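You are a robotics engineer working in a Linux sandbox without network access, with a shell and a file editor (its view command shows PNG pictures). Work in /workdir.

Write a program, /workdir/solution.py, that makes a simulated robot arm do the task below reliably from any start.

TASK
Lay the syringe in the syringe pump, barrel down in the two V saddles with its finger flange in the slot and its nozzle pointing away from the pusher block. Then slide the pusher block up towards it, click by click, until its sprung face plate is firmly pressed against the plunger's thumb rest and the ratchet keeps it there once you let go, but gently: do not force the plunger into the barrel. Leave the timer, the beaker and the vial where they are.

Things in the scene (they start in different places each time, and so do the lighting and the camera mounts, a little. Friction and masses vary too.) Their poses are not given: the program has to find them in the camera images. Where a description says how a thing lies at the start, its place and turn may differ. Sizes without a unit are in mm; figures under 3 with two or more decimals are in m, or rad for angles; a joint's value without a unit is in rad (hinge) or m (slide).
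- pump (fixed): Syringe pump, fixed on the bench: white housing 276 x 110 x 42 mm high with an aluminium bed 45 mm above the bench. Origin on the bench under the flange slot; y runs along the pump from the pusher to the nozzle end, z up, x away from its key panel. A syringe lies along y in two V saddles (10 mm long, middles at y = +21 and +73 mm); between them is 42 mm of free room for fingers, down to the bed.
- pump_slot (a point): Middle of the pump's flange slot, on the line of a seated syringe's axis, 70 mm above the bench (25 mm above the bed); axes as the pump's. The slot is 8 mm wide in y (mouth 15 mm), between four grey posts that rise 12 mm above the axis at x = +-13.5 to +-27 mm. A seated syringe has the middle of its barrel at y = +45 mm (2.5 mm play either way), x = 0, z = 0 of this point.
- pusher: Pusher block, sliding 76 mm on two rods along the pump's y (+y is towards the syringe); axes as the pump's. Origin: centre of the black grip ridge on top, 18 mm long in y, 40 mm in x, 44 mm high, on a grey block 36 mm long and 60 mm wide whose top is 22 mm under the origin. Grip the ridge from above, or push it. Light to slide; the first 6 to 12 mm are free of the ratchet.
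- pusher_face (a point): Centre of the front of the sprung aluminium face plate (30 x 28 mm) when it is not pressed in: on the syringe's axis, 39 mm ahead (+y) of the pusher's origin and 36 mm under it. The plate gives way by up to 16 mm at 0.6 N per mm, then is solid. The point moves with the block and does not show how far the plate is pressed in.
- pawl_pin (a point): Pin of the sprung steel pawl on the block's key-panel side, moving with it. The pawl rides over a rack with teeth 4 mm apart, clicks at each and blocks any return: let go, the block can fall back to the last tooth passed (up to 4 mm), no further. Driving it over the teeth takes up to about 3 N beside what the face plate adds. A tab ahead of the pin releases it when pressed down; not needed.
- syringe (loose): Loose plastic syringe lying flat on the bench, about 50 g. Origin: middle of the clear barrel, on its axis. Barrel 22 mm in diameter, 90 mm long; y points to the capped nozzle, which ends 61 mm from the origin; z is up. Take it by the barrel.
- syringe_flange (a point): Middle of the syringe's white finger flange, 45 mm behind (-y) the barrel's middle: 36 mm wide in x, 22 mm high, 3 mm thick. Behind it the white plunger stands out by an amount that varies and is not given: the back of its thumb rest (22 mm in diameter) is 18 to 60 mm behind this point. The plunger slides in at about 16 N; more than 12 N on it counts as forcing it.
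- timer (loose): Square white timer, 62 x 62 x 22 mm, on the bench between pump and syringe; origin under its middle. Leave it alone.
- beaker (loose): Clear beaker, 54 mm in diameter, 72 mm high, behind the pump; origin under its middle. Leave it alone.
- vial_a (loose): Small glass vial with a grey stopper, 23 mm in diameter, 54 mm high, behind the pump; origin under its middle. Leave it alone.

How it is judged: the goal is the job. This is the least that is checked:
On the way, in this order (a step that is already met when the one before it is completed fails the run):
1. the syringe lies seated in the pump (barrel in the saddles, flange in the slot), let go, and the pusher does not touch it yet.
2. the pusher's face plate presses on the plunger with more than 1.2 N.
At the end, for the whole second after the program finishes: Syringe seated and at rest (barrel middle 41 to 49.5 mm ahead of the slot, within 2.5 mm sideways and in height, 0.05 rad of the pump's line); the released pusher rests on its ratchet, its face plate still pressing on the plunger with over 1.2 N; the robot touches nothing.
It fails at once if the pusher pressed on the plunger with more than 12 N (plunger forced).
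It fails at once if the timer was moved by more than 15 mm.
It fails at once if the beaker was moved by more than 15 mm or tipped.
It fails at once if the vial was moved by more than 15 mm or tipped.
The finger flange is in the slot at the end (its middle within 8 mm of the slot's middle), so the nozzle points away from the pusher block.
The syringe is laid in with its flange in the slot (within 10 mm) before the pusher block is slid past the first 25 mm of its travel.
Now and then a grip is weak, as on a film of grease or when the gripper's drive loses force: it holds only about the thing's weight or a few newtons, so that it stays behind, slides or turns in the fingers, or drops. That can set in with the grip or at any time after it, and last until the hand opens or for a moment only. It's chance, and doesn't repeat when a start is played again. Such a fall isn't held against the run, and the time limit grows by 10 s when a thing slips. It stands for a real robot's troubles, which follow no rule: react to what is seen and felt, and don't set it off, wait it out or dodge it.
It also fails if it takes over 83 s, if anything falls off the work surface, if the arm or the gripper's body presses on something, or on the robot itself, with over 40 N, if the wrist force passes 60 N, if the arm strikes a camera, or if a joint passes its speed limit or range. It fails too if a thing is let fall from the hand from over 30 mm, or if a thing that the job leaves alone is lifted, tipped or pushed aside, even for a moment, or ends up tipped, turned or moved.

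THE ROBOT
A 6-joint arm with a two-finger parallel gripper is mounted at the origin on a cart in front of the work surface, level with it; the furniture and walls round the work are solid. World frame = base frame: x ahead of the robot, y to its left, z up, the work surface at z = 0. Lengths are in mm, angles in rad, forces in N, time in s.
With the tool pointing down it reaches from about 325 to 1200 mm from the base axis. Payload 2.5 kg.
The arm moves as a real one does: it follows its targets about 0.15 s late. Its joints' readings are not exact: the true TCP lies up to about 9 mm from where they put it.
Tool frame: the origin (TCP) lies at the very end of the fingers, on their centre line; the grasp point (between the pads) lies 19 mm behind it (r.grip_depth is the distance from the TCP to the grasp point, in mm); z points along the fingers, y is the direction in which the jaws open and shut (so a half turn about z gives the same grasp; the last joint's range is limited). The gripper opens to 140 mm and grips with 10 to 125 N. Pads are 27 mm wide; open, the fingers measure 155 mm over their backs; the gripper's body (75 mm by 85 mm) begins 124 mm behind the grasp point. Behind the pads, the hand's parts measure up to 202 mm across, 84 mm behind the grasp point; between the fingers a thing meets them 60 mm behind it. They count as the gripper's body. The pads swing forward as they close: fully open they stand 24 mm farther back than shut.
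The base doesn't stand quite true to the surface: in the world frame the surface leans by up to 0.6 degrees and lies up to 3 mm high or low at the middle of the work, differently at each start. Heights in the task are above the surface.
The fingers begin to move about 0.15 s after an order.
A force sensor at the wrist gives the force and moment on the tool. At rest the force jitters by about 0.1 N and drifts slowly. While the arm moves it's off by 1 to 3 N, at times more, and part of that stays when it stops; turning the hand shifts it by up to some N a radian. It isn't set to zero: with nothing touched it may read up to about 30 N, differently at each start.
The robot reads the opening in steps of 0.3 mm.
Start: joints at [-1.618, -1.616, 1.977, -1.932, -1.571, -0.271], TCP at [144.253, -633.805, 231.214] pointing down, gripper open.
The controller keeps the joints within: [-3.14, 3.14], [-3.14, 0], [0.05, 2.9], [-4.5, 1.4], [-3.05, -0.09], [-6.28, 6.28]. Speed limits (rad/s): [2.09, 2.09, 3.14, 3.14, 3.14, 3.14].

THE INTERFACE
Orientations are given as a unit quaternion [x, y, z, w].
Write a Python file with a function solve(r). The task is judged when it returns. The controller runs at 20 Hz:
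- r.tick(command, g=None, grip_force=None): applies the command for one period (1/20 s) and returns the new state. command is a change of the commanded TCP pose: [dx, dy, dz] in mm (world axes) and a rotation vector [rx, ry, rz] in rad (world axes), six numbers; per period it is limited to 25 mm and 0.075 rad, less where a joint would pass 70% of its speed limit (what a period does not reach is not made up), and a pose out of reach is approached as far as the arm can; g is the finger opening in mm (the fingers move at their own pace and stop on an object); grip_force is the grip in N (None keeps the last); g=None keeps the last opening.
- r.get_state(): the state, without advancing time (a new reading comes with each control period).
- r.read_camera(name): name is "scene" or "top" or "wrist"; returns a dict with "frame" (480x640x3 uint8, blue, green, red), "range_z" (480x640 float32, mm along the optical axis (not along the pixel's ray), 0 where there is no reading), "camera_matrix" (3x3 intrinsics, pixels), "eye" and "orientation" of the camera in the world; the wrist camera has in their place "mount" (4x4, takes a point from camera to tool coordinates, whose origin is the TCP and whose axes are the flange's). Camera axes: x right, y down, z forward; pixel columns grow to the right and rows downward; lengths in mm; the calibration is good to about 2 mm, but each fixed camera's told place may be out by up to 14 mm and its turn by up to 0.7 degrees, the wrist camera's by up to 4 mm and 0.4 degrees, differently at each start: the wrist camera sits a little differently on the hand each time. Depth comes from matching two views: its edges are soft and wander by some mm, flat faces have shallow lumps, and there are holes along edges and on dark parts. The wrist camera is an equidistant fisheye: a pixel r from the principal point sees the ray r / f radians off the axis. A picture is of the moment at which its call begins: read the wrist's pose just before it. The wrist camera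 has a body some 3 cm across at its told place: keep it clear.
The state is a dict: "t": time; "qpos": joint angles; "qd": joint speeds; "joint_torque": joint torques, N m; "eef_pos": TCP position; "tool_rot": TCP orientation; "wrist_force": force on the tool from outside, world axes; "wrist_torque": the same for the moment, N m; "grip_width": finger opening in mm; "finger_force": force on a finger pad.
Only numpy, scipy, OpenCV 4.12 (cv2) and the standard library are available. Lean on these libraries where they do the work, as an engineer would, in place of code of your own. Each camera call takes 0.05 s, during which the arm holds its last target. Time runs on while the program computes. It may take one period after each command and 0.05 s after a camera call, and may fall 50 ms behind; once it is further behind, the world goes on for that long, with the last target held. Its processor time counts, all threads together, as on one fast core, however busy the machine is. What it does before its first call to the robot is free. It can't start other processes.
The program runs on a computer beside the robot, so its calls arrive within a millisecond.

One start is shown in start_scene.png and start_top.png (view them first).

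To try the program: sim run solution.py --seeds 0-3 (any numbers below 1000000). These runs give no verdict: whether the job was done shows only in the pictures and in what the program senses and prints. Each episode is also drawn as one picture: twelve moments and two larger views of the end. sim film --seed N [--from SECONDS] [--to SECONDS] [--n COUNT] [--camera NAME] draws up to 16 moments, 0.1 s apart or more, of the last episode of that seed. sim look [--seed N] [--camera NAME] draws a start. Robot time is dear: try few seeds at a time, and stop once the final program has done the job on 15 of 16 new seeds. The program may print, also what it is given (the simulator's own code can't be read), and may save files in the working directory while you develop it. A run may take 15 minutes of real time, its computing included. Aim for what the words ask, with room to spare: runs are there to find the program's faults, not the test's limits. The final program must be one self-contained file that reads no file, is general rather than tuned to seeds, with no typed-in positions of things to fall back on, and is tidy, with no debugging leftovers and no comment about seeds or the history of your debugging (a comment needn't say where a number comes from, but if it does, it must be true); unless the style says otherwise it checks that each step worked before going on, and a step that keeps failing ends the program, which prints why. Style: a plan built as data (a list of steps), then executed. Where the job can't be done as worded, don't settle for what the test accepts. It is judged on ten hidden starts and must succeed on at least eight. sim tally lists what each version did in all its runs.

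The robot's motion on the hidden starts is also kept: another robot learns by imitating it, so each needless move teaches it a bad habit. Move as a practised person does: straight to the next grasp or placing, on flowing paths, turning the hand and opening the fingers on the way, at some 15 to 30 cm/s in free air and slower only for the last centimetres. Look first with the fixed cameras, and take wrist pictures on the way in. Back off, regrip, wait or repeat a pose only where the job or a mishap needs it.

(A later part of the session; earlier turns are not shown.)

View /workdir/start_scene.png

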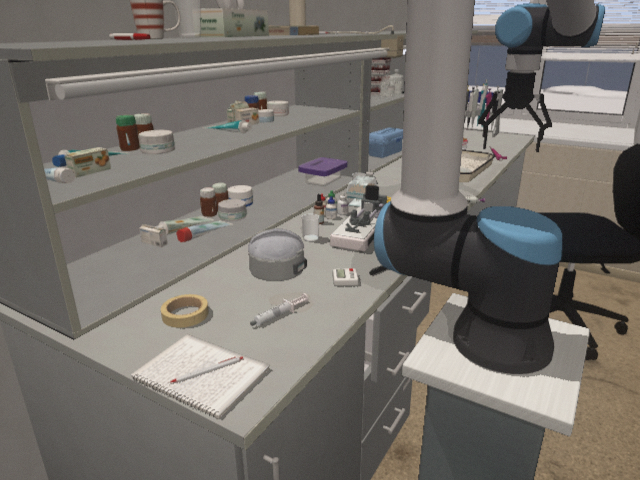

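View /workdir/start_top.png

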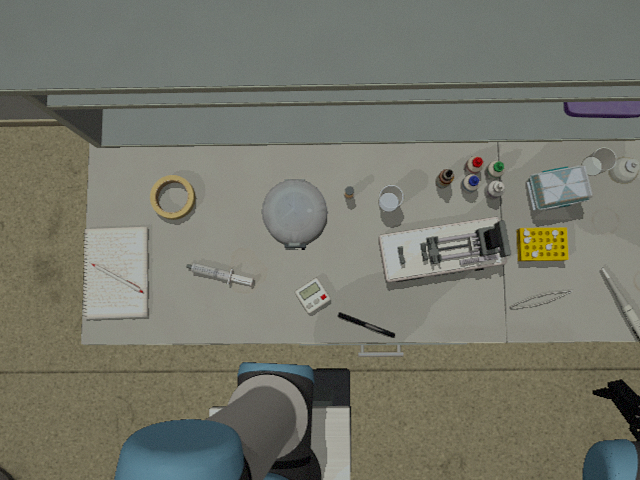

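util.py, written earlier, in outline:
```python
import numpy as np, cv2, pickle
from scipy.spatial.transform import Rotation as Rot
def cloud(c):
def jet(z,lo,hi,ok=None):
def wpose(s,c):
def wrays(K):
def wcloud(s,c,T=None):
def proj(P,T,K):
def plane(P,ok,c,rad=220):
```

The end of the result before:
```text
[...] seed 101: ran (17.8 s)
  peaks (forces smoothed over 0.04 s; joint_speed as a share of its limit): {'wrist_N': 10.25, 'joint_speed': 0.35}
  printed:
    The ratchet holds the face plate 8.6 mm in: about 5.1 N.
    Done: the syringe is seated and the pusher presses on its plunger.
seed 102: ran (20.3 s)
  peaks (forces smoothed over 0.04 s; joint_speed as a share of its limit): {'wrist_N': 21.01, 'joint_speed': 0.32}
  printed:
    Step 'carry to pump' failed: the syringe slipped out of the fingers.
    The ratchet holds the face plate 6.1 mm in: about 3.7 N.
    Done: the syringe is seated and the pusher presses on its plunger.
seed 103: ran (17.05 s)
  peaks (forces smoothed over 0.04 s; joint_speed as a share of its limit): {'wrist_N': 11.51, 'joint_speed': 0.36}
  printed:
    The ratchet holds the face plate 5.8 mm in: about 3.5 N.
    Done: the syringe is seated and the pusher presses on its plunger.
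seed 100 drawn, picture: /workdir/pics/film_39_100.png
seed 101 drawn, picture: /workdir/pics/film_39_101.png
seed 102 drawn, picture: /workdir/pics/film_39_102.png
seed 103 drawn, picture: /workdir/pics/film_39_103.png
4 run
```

```bash
cd /workdir; sim run solution.py --seeds 104-109 | grep -v drawn; sim run solution.py --seeds 110-115 | grep -v drawn; sim tally | tail -3; python3 -c "
import cv2,glob,numpy as np
I=[cv2.resize(cv2.imread(glob.glob('pics/film_*_%d.png'%s)[0])[820:1010,830:1080],None,fx=2,fy=2,interpolation=cv2.INTER_CUBIC) for s in range(100,116)]
cv2.imwrite('m.png',np.vstack([np.hstack(I[i:i+4]) for i in range(0,16,4)]))"
```

View /workdir/m.png

```text
seed 104: ran (16.65 s)
  peaks (forces smoothed over 0.04 s; joint_speed as a share of its limit): {'wrist_N': 10.39, 'joint_speed': 0.36}
  printed:
    The ratchet holds the face plate 8.3 mm in: about 5.0 N.
    Done: the syringe is seated and the pusher presses on its plunger.
seed 105: ran (17.1 s)
  peaks (forces smoothed over 0.04 s; joint_speed as a share of its limit): {'wrist_N': 11.17, 'joint_speed': 0.36}
  printed:
    The ratchet holds the face plate 9.3 mm in: about 5.6 N.
    Done: the syringe is seated and the pusher presses on its plunger.
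seed 106: ran (20.65 s)
  peaks (forces smoothed over 0.04 s; joint_speed as a share of its limit): {'wrist_N': 10.76, 'joint_speed': 0.34}
  printed:
    Step 'carry to pump' failed: the syringe slipped out of the fingers.
    The ratchet holds the face plate 6.5 mm in: about 3.9 N.
    Done: the syringe is seated and the pusher presses on its plunger.
seed 107: ran (16.2 s)
  peaks (forces smoothed over 0.04 s; joint_speed as a share of its limit): {'wrist_N': 10.15, 'joint_speed': 0.36}
  printed:
    The ratchet holds the face plate 9.2 mm in: about 5.5 N.
    Done: the syringe is seated and the pusher presses on its plunger.
seed 108: ran (17.55 s)
  peaks (forces smoothed over 0.04 s; joint_speed as a share of its limit): {'wrist_N': 10.37, 'joint_speed': 0.36}
  printed:
    The ratchet holds the face plate 9.3 mm in: about 5.6 N.
    Done: the syringe is seated and the pusher presses on its plunger.
seed 109: ran (16.65 s)
  peaks (forces smoothed over 0.04 s; joint_speed as a share of its limit): {'wrist_N': 10.07, 'joint_speed': 0.32}
  printed:
    The ratchet holds the face plate 8.4 mm in: about 5.0 N.
    Done: the syringe is seated and the pusher presses on its plunger.
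6 run
seed 110: ran (16.7 s)
  peaks (forces smoothed over 0.04 s; joint_speed as a share of its limit): {'wrist_N': 10.31, 'joint_speed': 0.35}
  printed:
    The ratchet holds the face plate 8.1 mm in: about 4.8 N.
    Done: the syringe is seated and the pusher presses on its plunger.
seed 111: ran (17.1 s)
  peaks (forces smoothed over 0.04 s; joint_speed as a share of its limit): {'wrist_N': 10.41, 'joint_speed': 0.36}
  printed:
    The ratchet holds the face plate 9.7 mm in: about 5.8 N.
    Done: the syringe is seated and the pusher presses on its plunger.
seed 112: ran (16.8 s)
  peaks (forces smoothed over 0.04 s; joint_speed as a share of its limit): {'wrist_N': 11.29, 'joint_speed': 0.36}
  printed:
    The ratchet holds the face plate 9.1 mm in: about 5.5 N.
    Done: the syringe is seated and the pusher presses on its plunger.
seed 113: ran (17.1 s)
  peaks (forces smoothed over 0.04 s; joint_speed as a share of its limit): {'wrist_N': 11.31, 'joint_speed': 0.36}
  printed:
    The ratchet holds the face plate 6.6 mm in: about 4.0 N.
    Done: the syringe is seated and the pusher presses on its plunger.
seed 114: ran (16.95 s)
  peaks (forces smoothed over 0.04 s; joint_speed as a share of its limit): {'wrist_N': 10.12, 'joint_speed': 0.35}
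  printed:
    The ratchet holds the face plate 7.0 mm in: about 4.2 N.
    Done: the syringe is seated and the pusher presses on its plunger.
seed 115: ran (15.7 s)
  peaks (forces smoothed over 0.04 s; joint_speed as a share of its limit): {'wrist_N': 9.96, 'joint_speed': 0.35}
  printed:
    The ratchet holds the face plate 7.9 mm in: about 4.7 N.
    Done: the syringe is seated and the pusher presses on its plunger.
6 run
version 19, dev.py: 1 runs, on seeds 16; peak wrist force 12 N, highest fall 23 mm, largest shift of a thing to be left alone 0 mm
version 20, dev.py: 2 runs, on seeds 17-18; peak wrist force 11 N, highest fall 101 mm, largest shift of a thing to be left alone 18 mm
version 21, solution.py as it stands: 16 runs, on seeds 100-115; peak wrist force 21 N, highest fall 0 mm, largest shift of a thing to be left alone 0 mm
```

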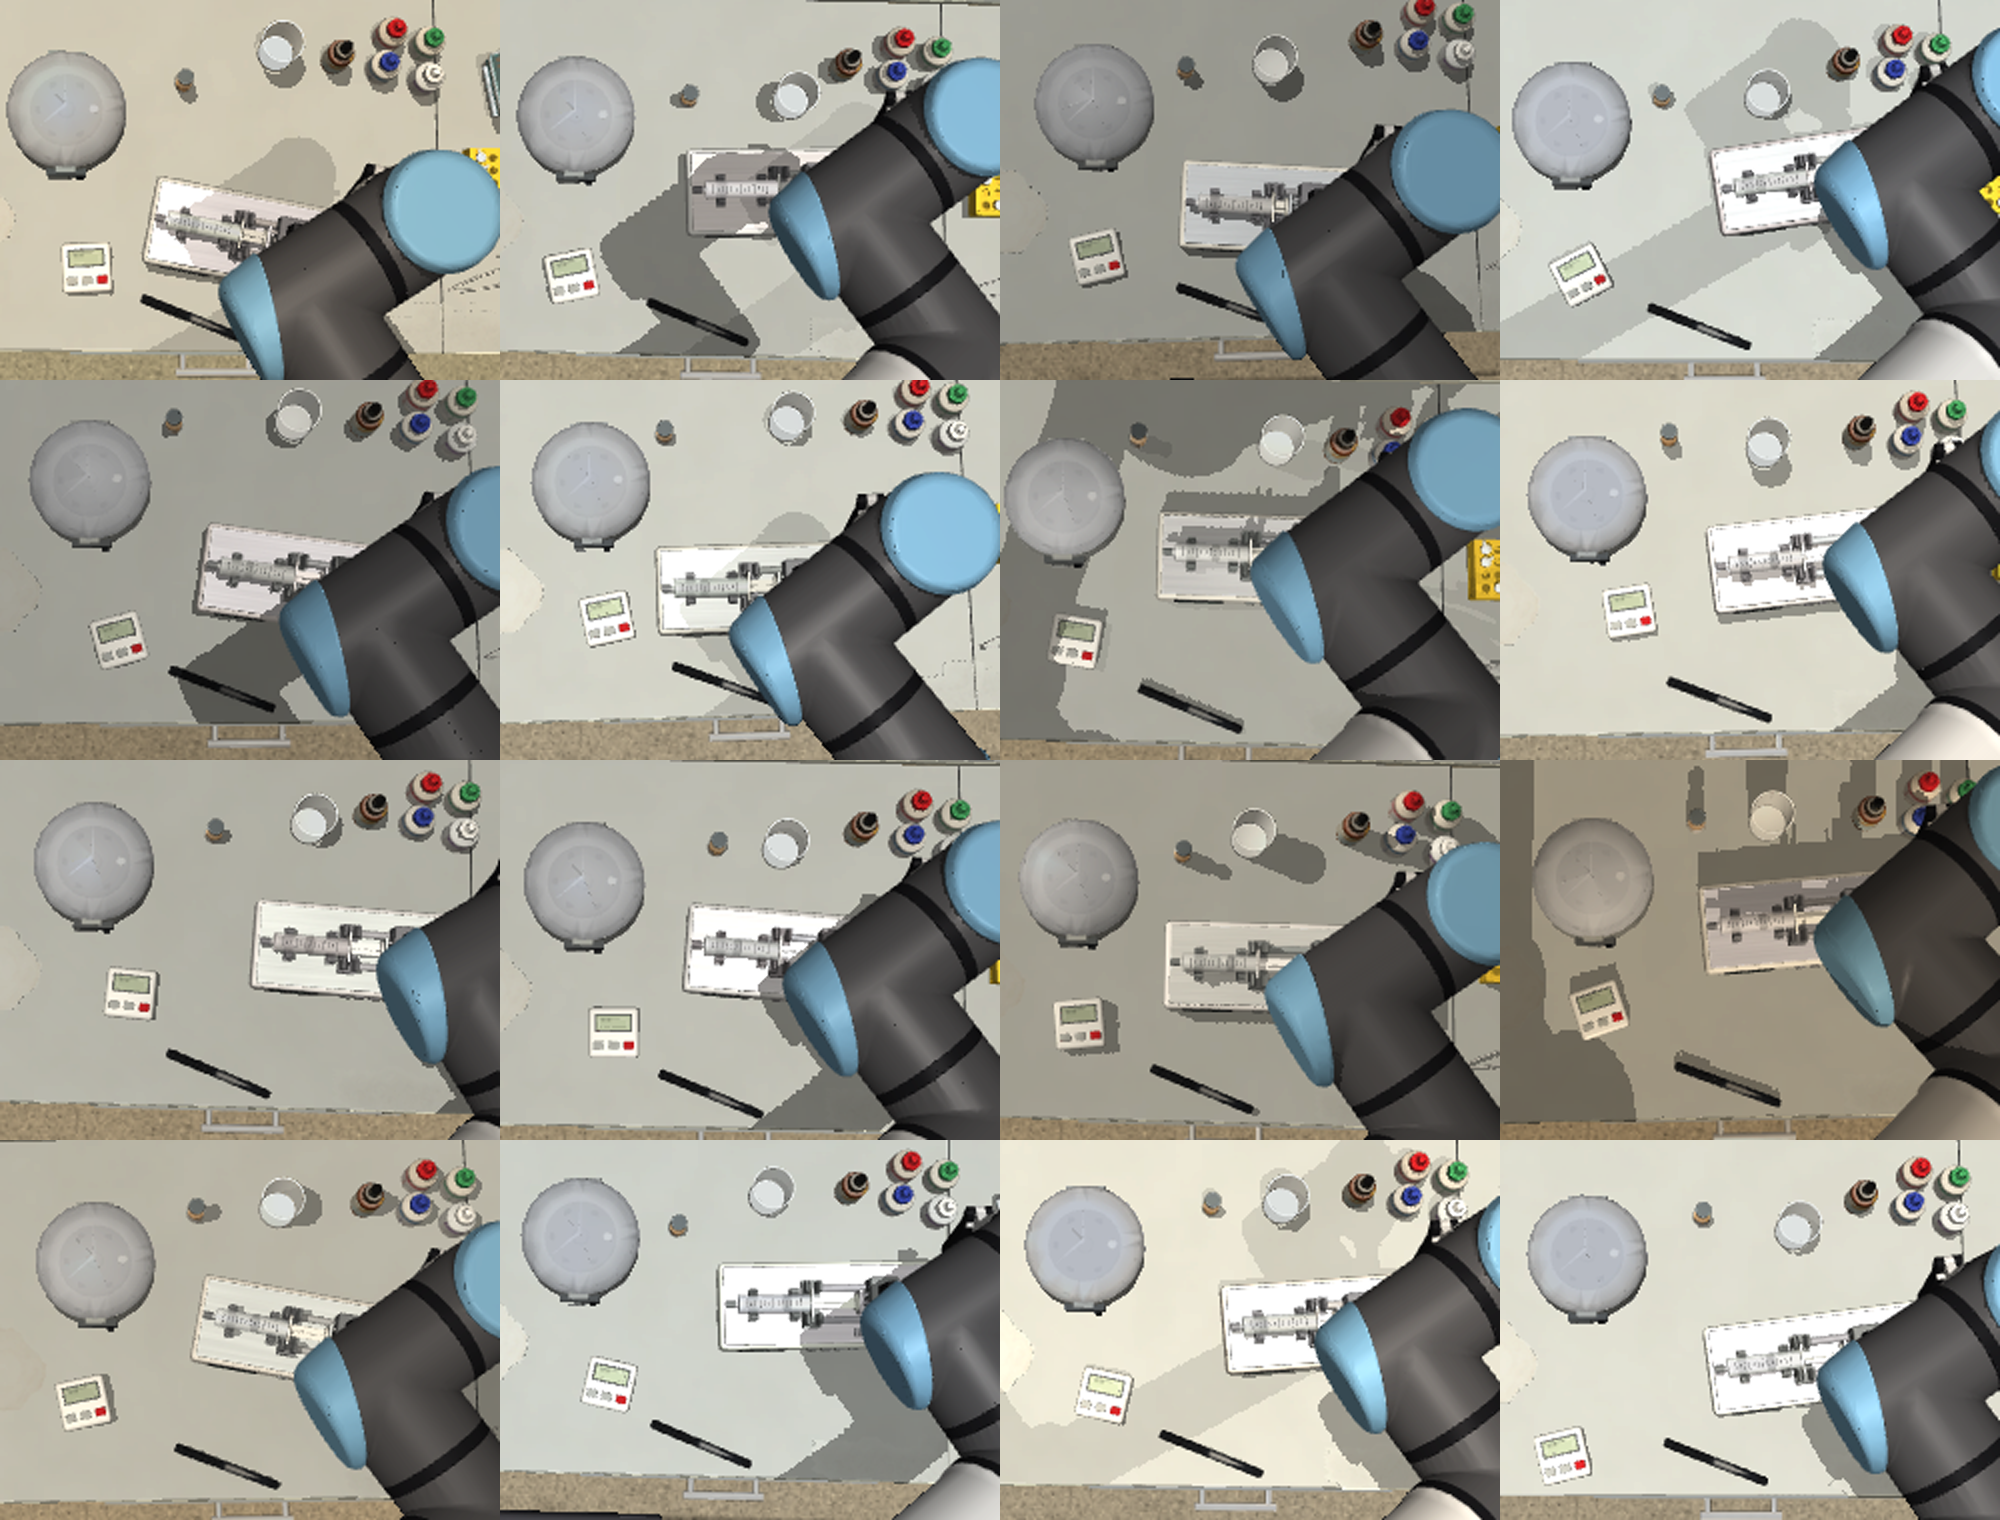

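```bash
cd /workdir; sim tally; a=$(sim film --seed 18 --from 6.7 --to 12.2 --n 12 --camera wrist | grep -o '/workdir.*png'); b=$(sim film --seed 102 --from 4.5 --to 12.2 --n 12 --camera wrist | grep -o '/workdir.*png'); python3 -c "
import cv2,numpy as np;cv2.imwrite('m.png',cv2.resize(np.vstack([cv2.imread('$a'),cv2.imread('$b')]),None,fx=1.45,fy=1.45))"
```

View /workdir/m.png

```text
versions 1-9: 18 runs
version 10, dev.py: 2 runs, on seeds 9-10; peak wrist force 60 N, highest fall 28 mm, largest shift of a thing to be left alone 0 mm
version 11, dev.py: 2 runs, on seeds 11-12; peak wrist force 11 N, highest fall 101 mm, largest shift of a thing to be left alone 0 mm
version 12, dev.py: 1 runs, on seeds 8; peak wrist force 11 N, highest fall 40 mm, largest shift of a thing to be left alone 0 mm
version 13, dev.py: 2 runs, on seeds 9-10; peak wrist force 20 N, highest fall 28 mm, largest shift of a thing to be left alone 0 mm
version 14, dev.py: 1 runs, on seeds 13; peak wrist force 10 N, highest fall 0 mm, largest shift of a thing to be left alone 0 mm
version 15, dev.py: 2 runs, on seeds 9-10; peak wrist force 23 N, highest fall 28 mm, largest shift of a thing to be left alone 0 mm
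version 16, dev.py: 2 runs, on seeds 14-15; peak wrist force 16 N, highest fall 44 mm, largest shift of a thing to be left alone 0 mm
version 17, dev.py: 1 runs, on seeds 9; peak wrist force 23 N, highest fall 28 mm, largest shift of a thing to be left alone 0 mm
version 18, dev.py: 1 runs, on seeds 14; peak wrist force 16 N, highest fall 44 mm, largest shift of a thing to be left alone 0 mm
version 19, dev.py: 1 runs, on seeds 16; peak wrist force 12 N, highest fall 23 mm, largest shift of a thing to be left alone 0 mm
version 20, dev.py: 2 runs, on seeds 17-18; peak wrist force 11 N, highest fall 101 mm, largest shift of a thing to be left alone 18 mm
version 21, solution.py as it stands: 16 runs, on seeds 100-115; peak wrist force 21 N, highest fall 0 mm, largest shift of a thing to be left alone 0 mm
```

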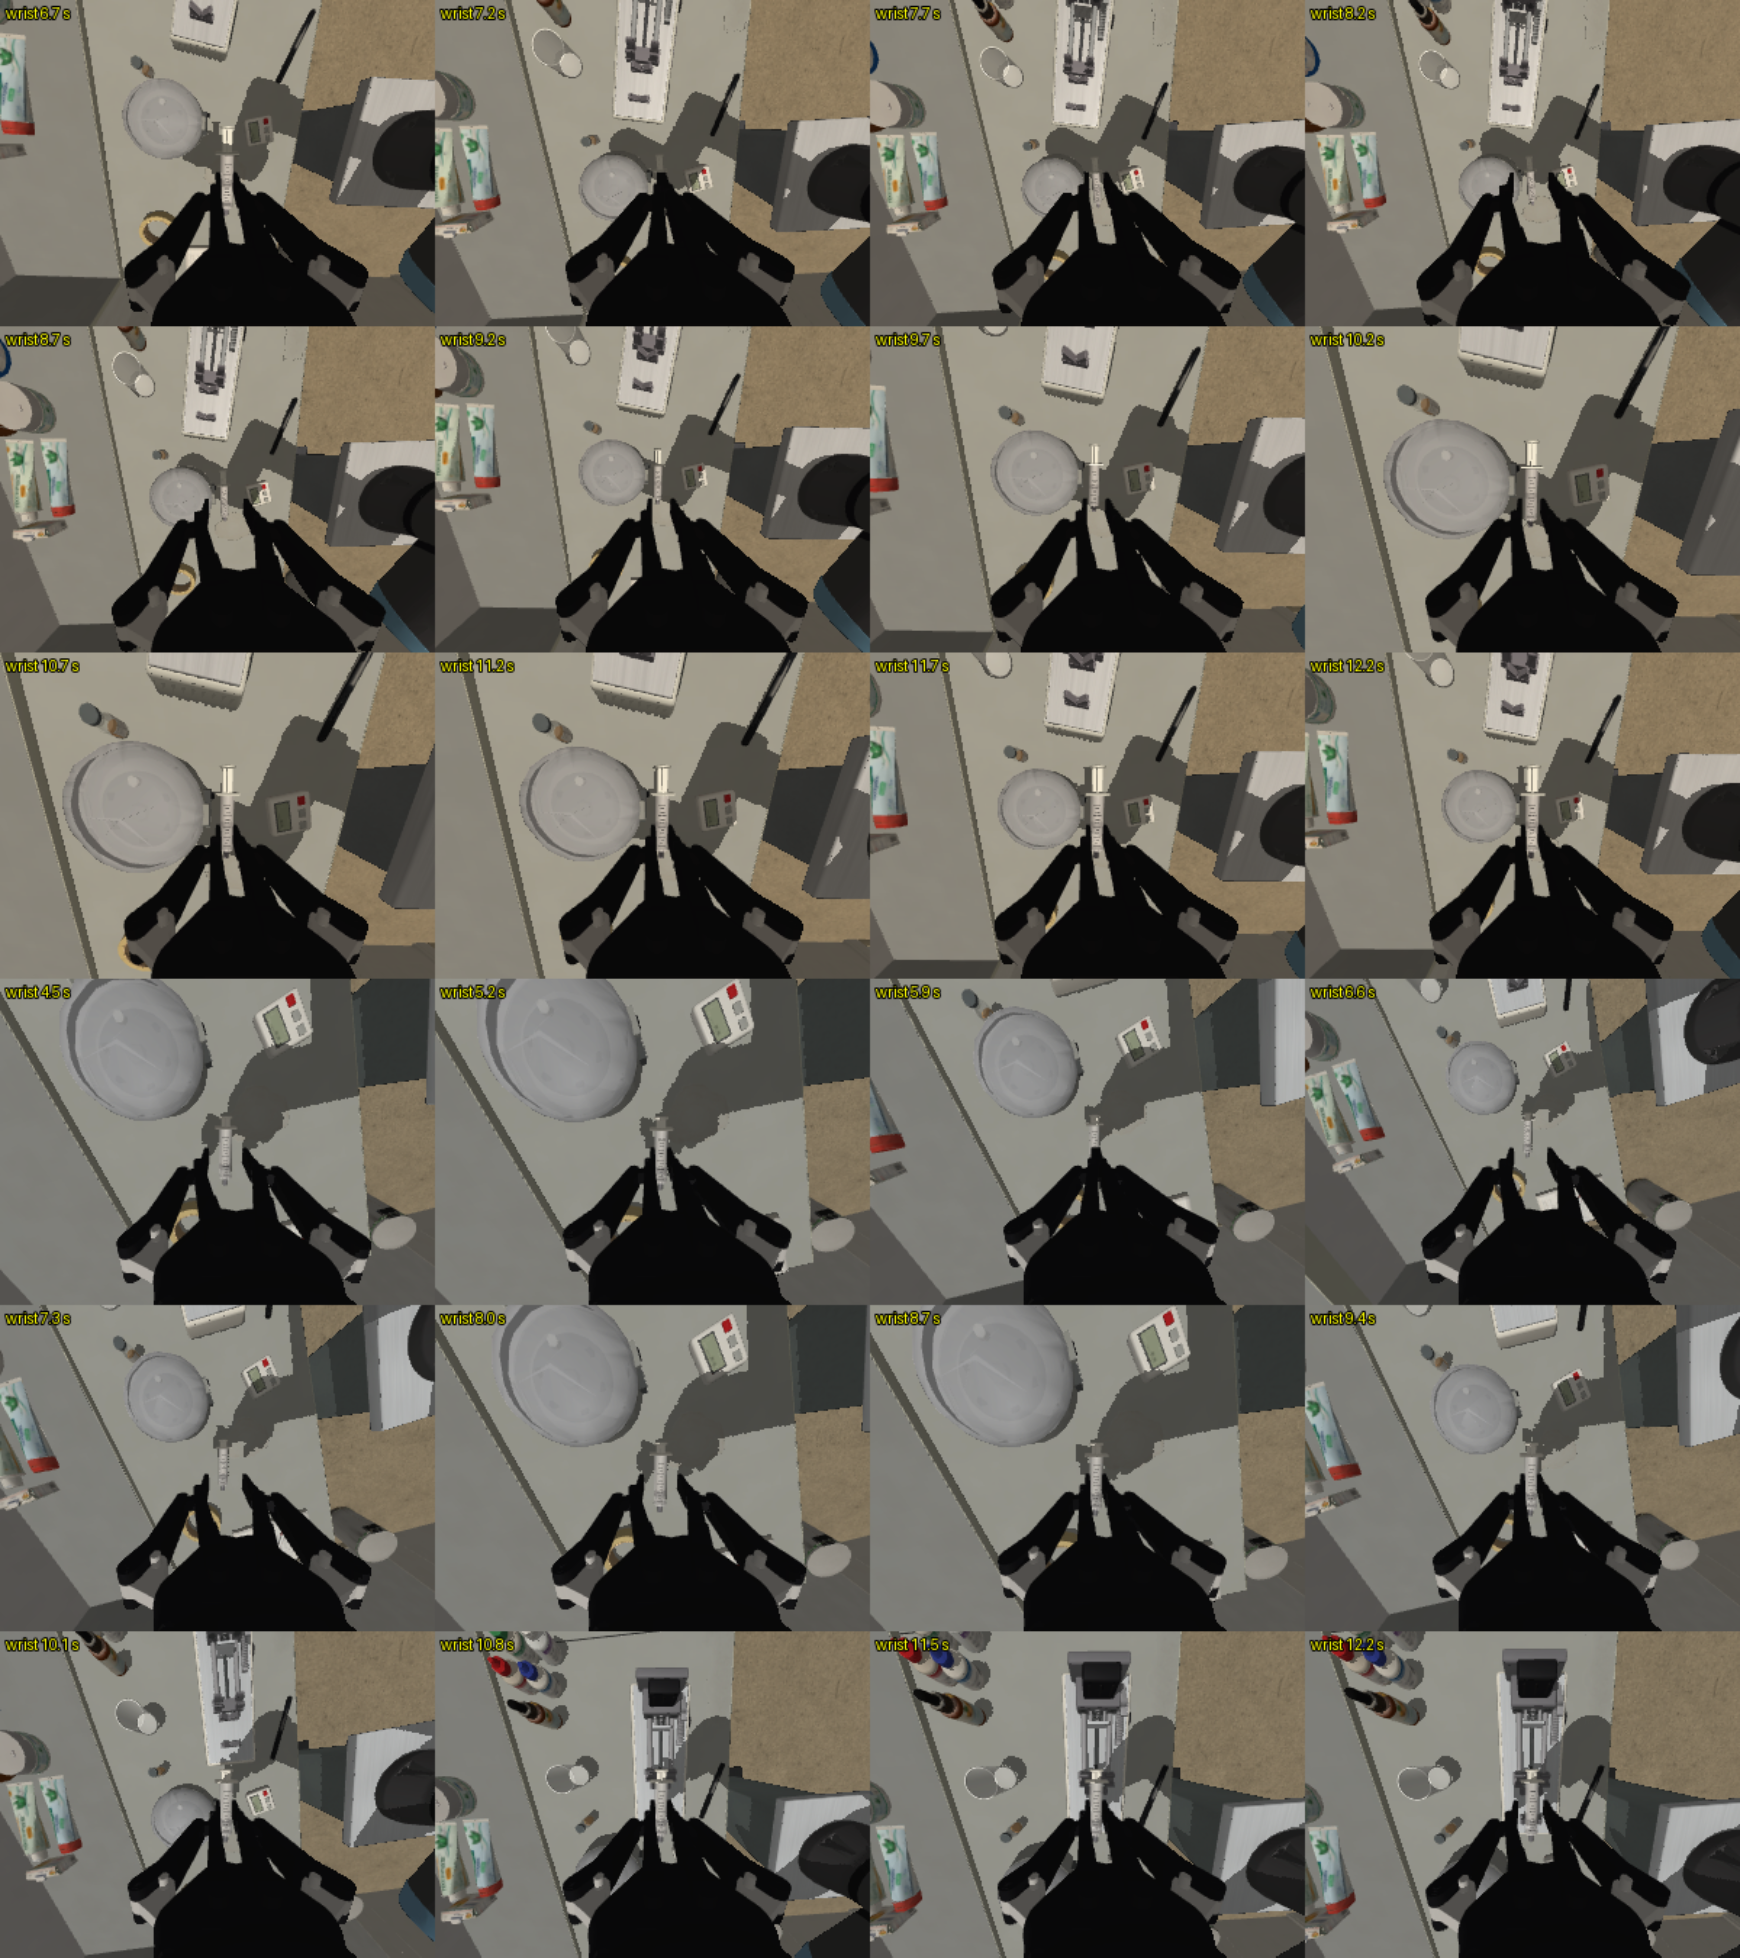

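```bash
cd /workdir; a=$(sim film --seed 17 --from 6.3 --to 7.4 --n 8 --camera scene | grep -o '/workdir.*png'); b=$(sim film --seed 17 --from 6.2 --to 12.8 --n 12 --camera wrist | grep -o '/workdir.*png'); python3 -c "
import cv2,numpy as np;cv2.imwrite('m.png',cv2.resize(np.vstack([cv2.imread('$a'),cv2.imread('$b')]),None,fx=1.6,fy=1.6))
from util import *
for n in (9131,98102):
  for st,nm,s,c in pickle.load(open('data/r%d.pkl'%n,'rb'))['shots'][2:10]:
    P=wcloud(s,c);f=c['frame'].astype(int);k=(f[...,2]>2*f[...,1]+10)&(c['range_z']>0)&(P[...,2]<40)&(P[...,2]>10)&(abs(P[...,1]+50)<150)&(P[...,0]<520)
    print(n,st,round(s['t'],1),k.sum()>5 and np.median(P[k],0).round())"
```

View /workdir/m.png

```text
9131 reach syringe 3.5 [401. -47.  31.]
9131 grasp syringe 4.2 [401. -46.  30.]
9131 carry to pump 6.0 [401. -47.  30.]
9131 reach syringe 7.8 [370. -50.  29.]
9131 reach syringe 8.7 [370. -49.  30.]
9131 reach syringe 9.3 [371. -49.  30.]
9131 grasp syringe 10.3 [371. -49.  30.]
9131 carry to pump 11.8 [371. -50.  30.]
98102 reach syringe 3.6 [388. -49.  30.]
98102 grasp syringe 4.3 False
98102 carry to pump 6.0 False
98102 reach syringe 8.2 [387. -54.  29.]
98102 reach syringe 8.8 [387. -52.  30.]
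98102 grasp syringe 9.8 [388. -52.  29.]
98102 carry to pump 11.3 [387. -53.  29.]
98102 reach syringe 16.6 [386. -46.  30.]
```

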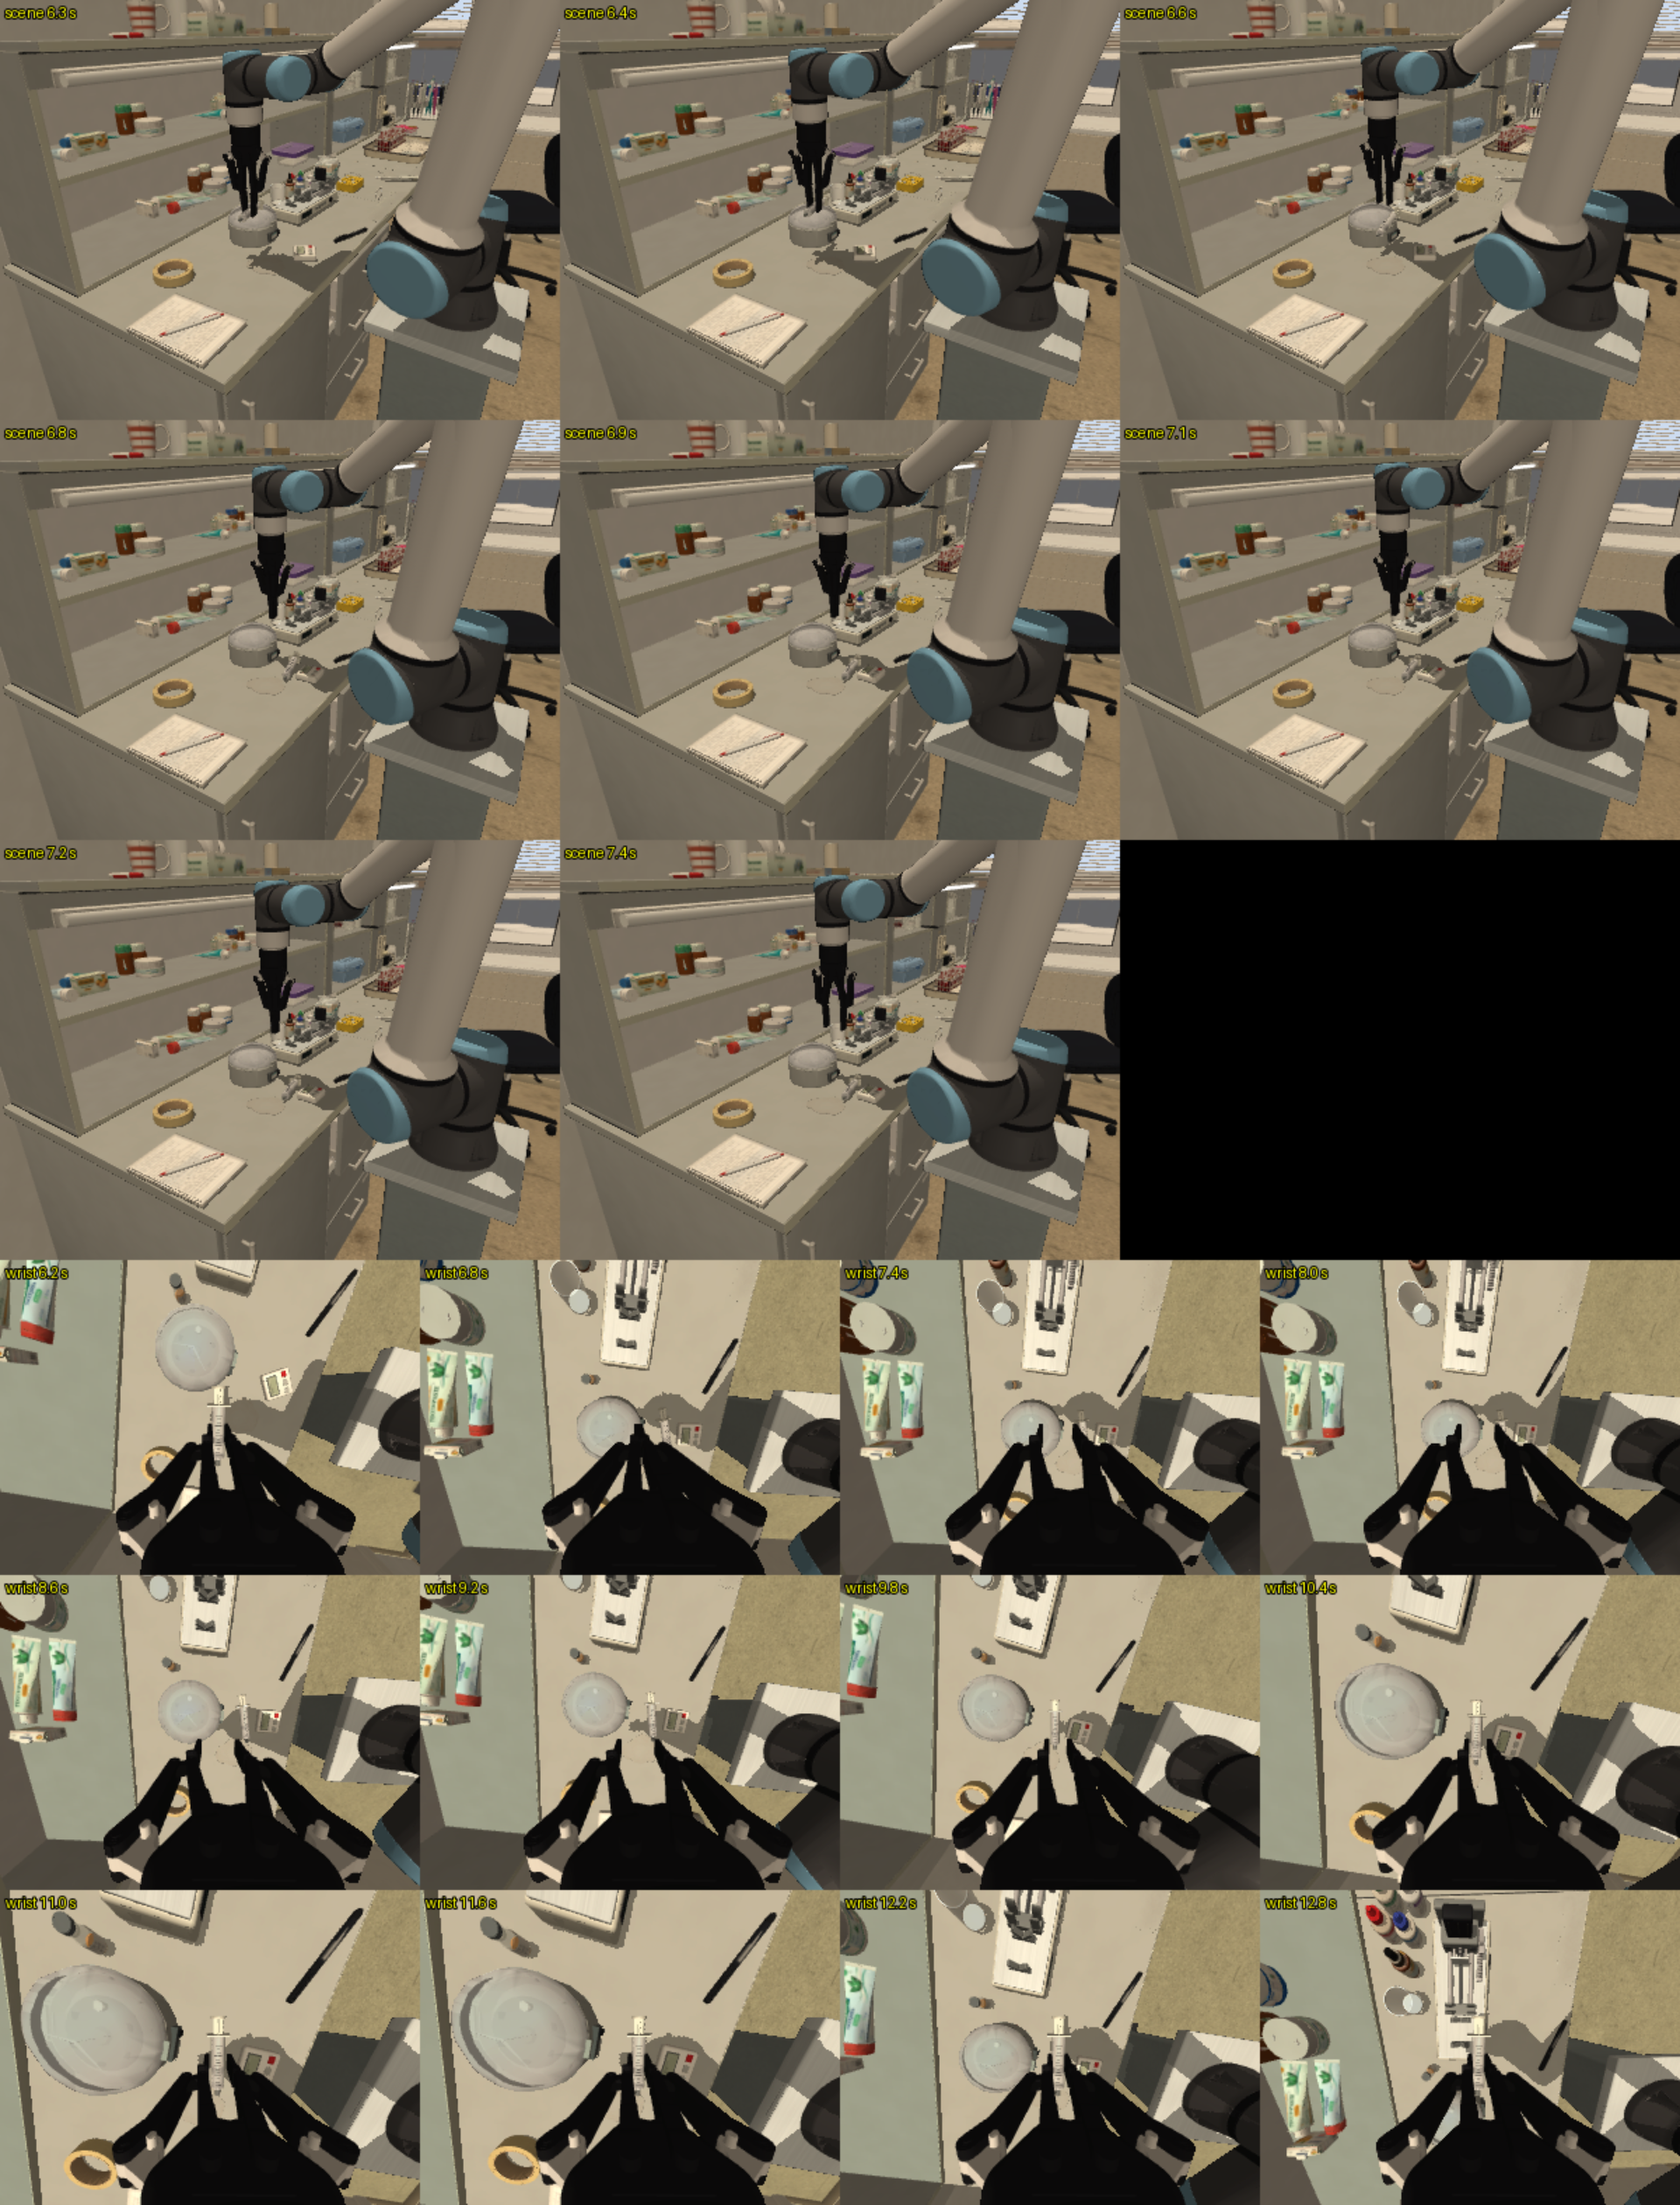

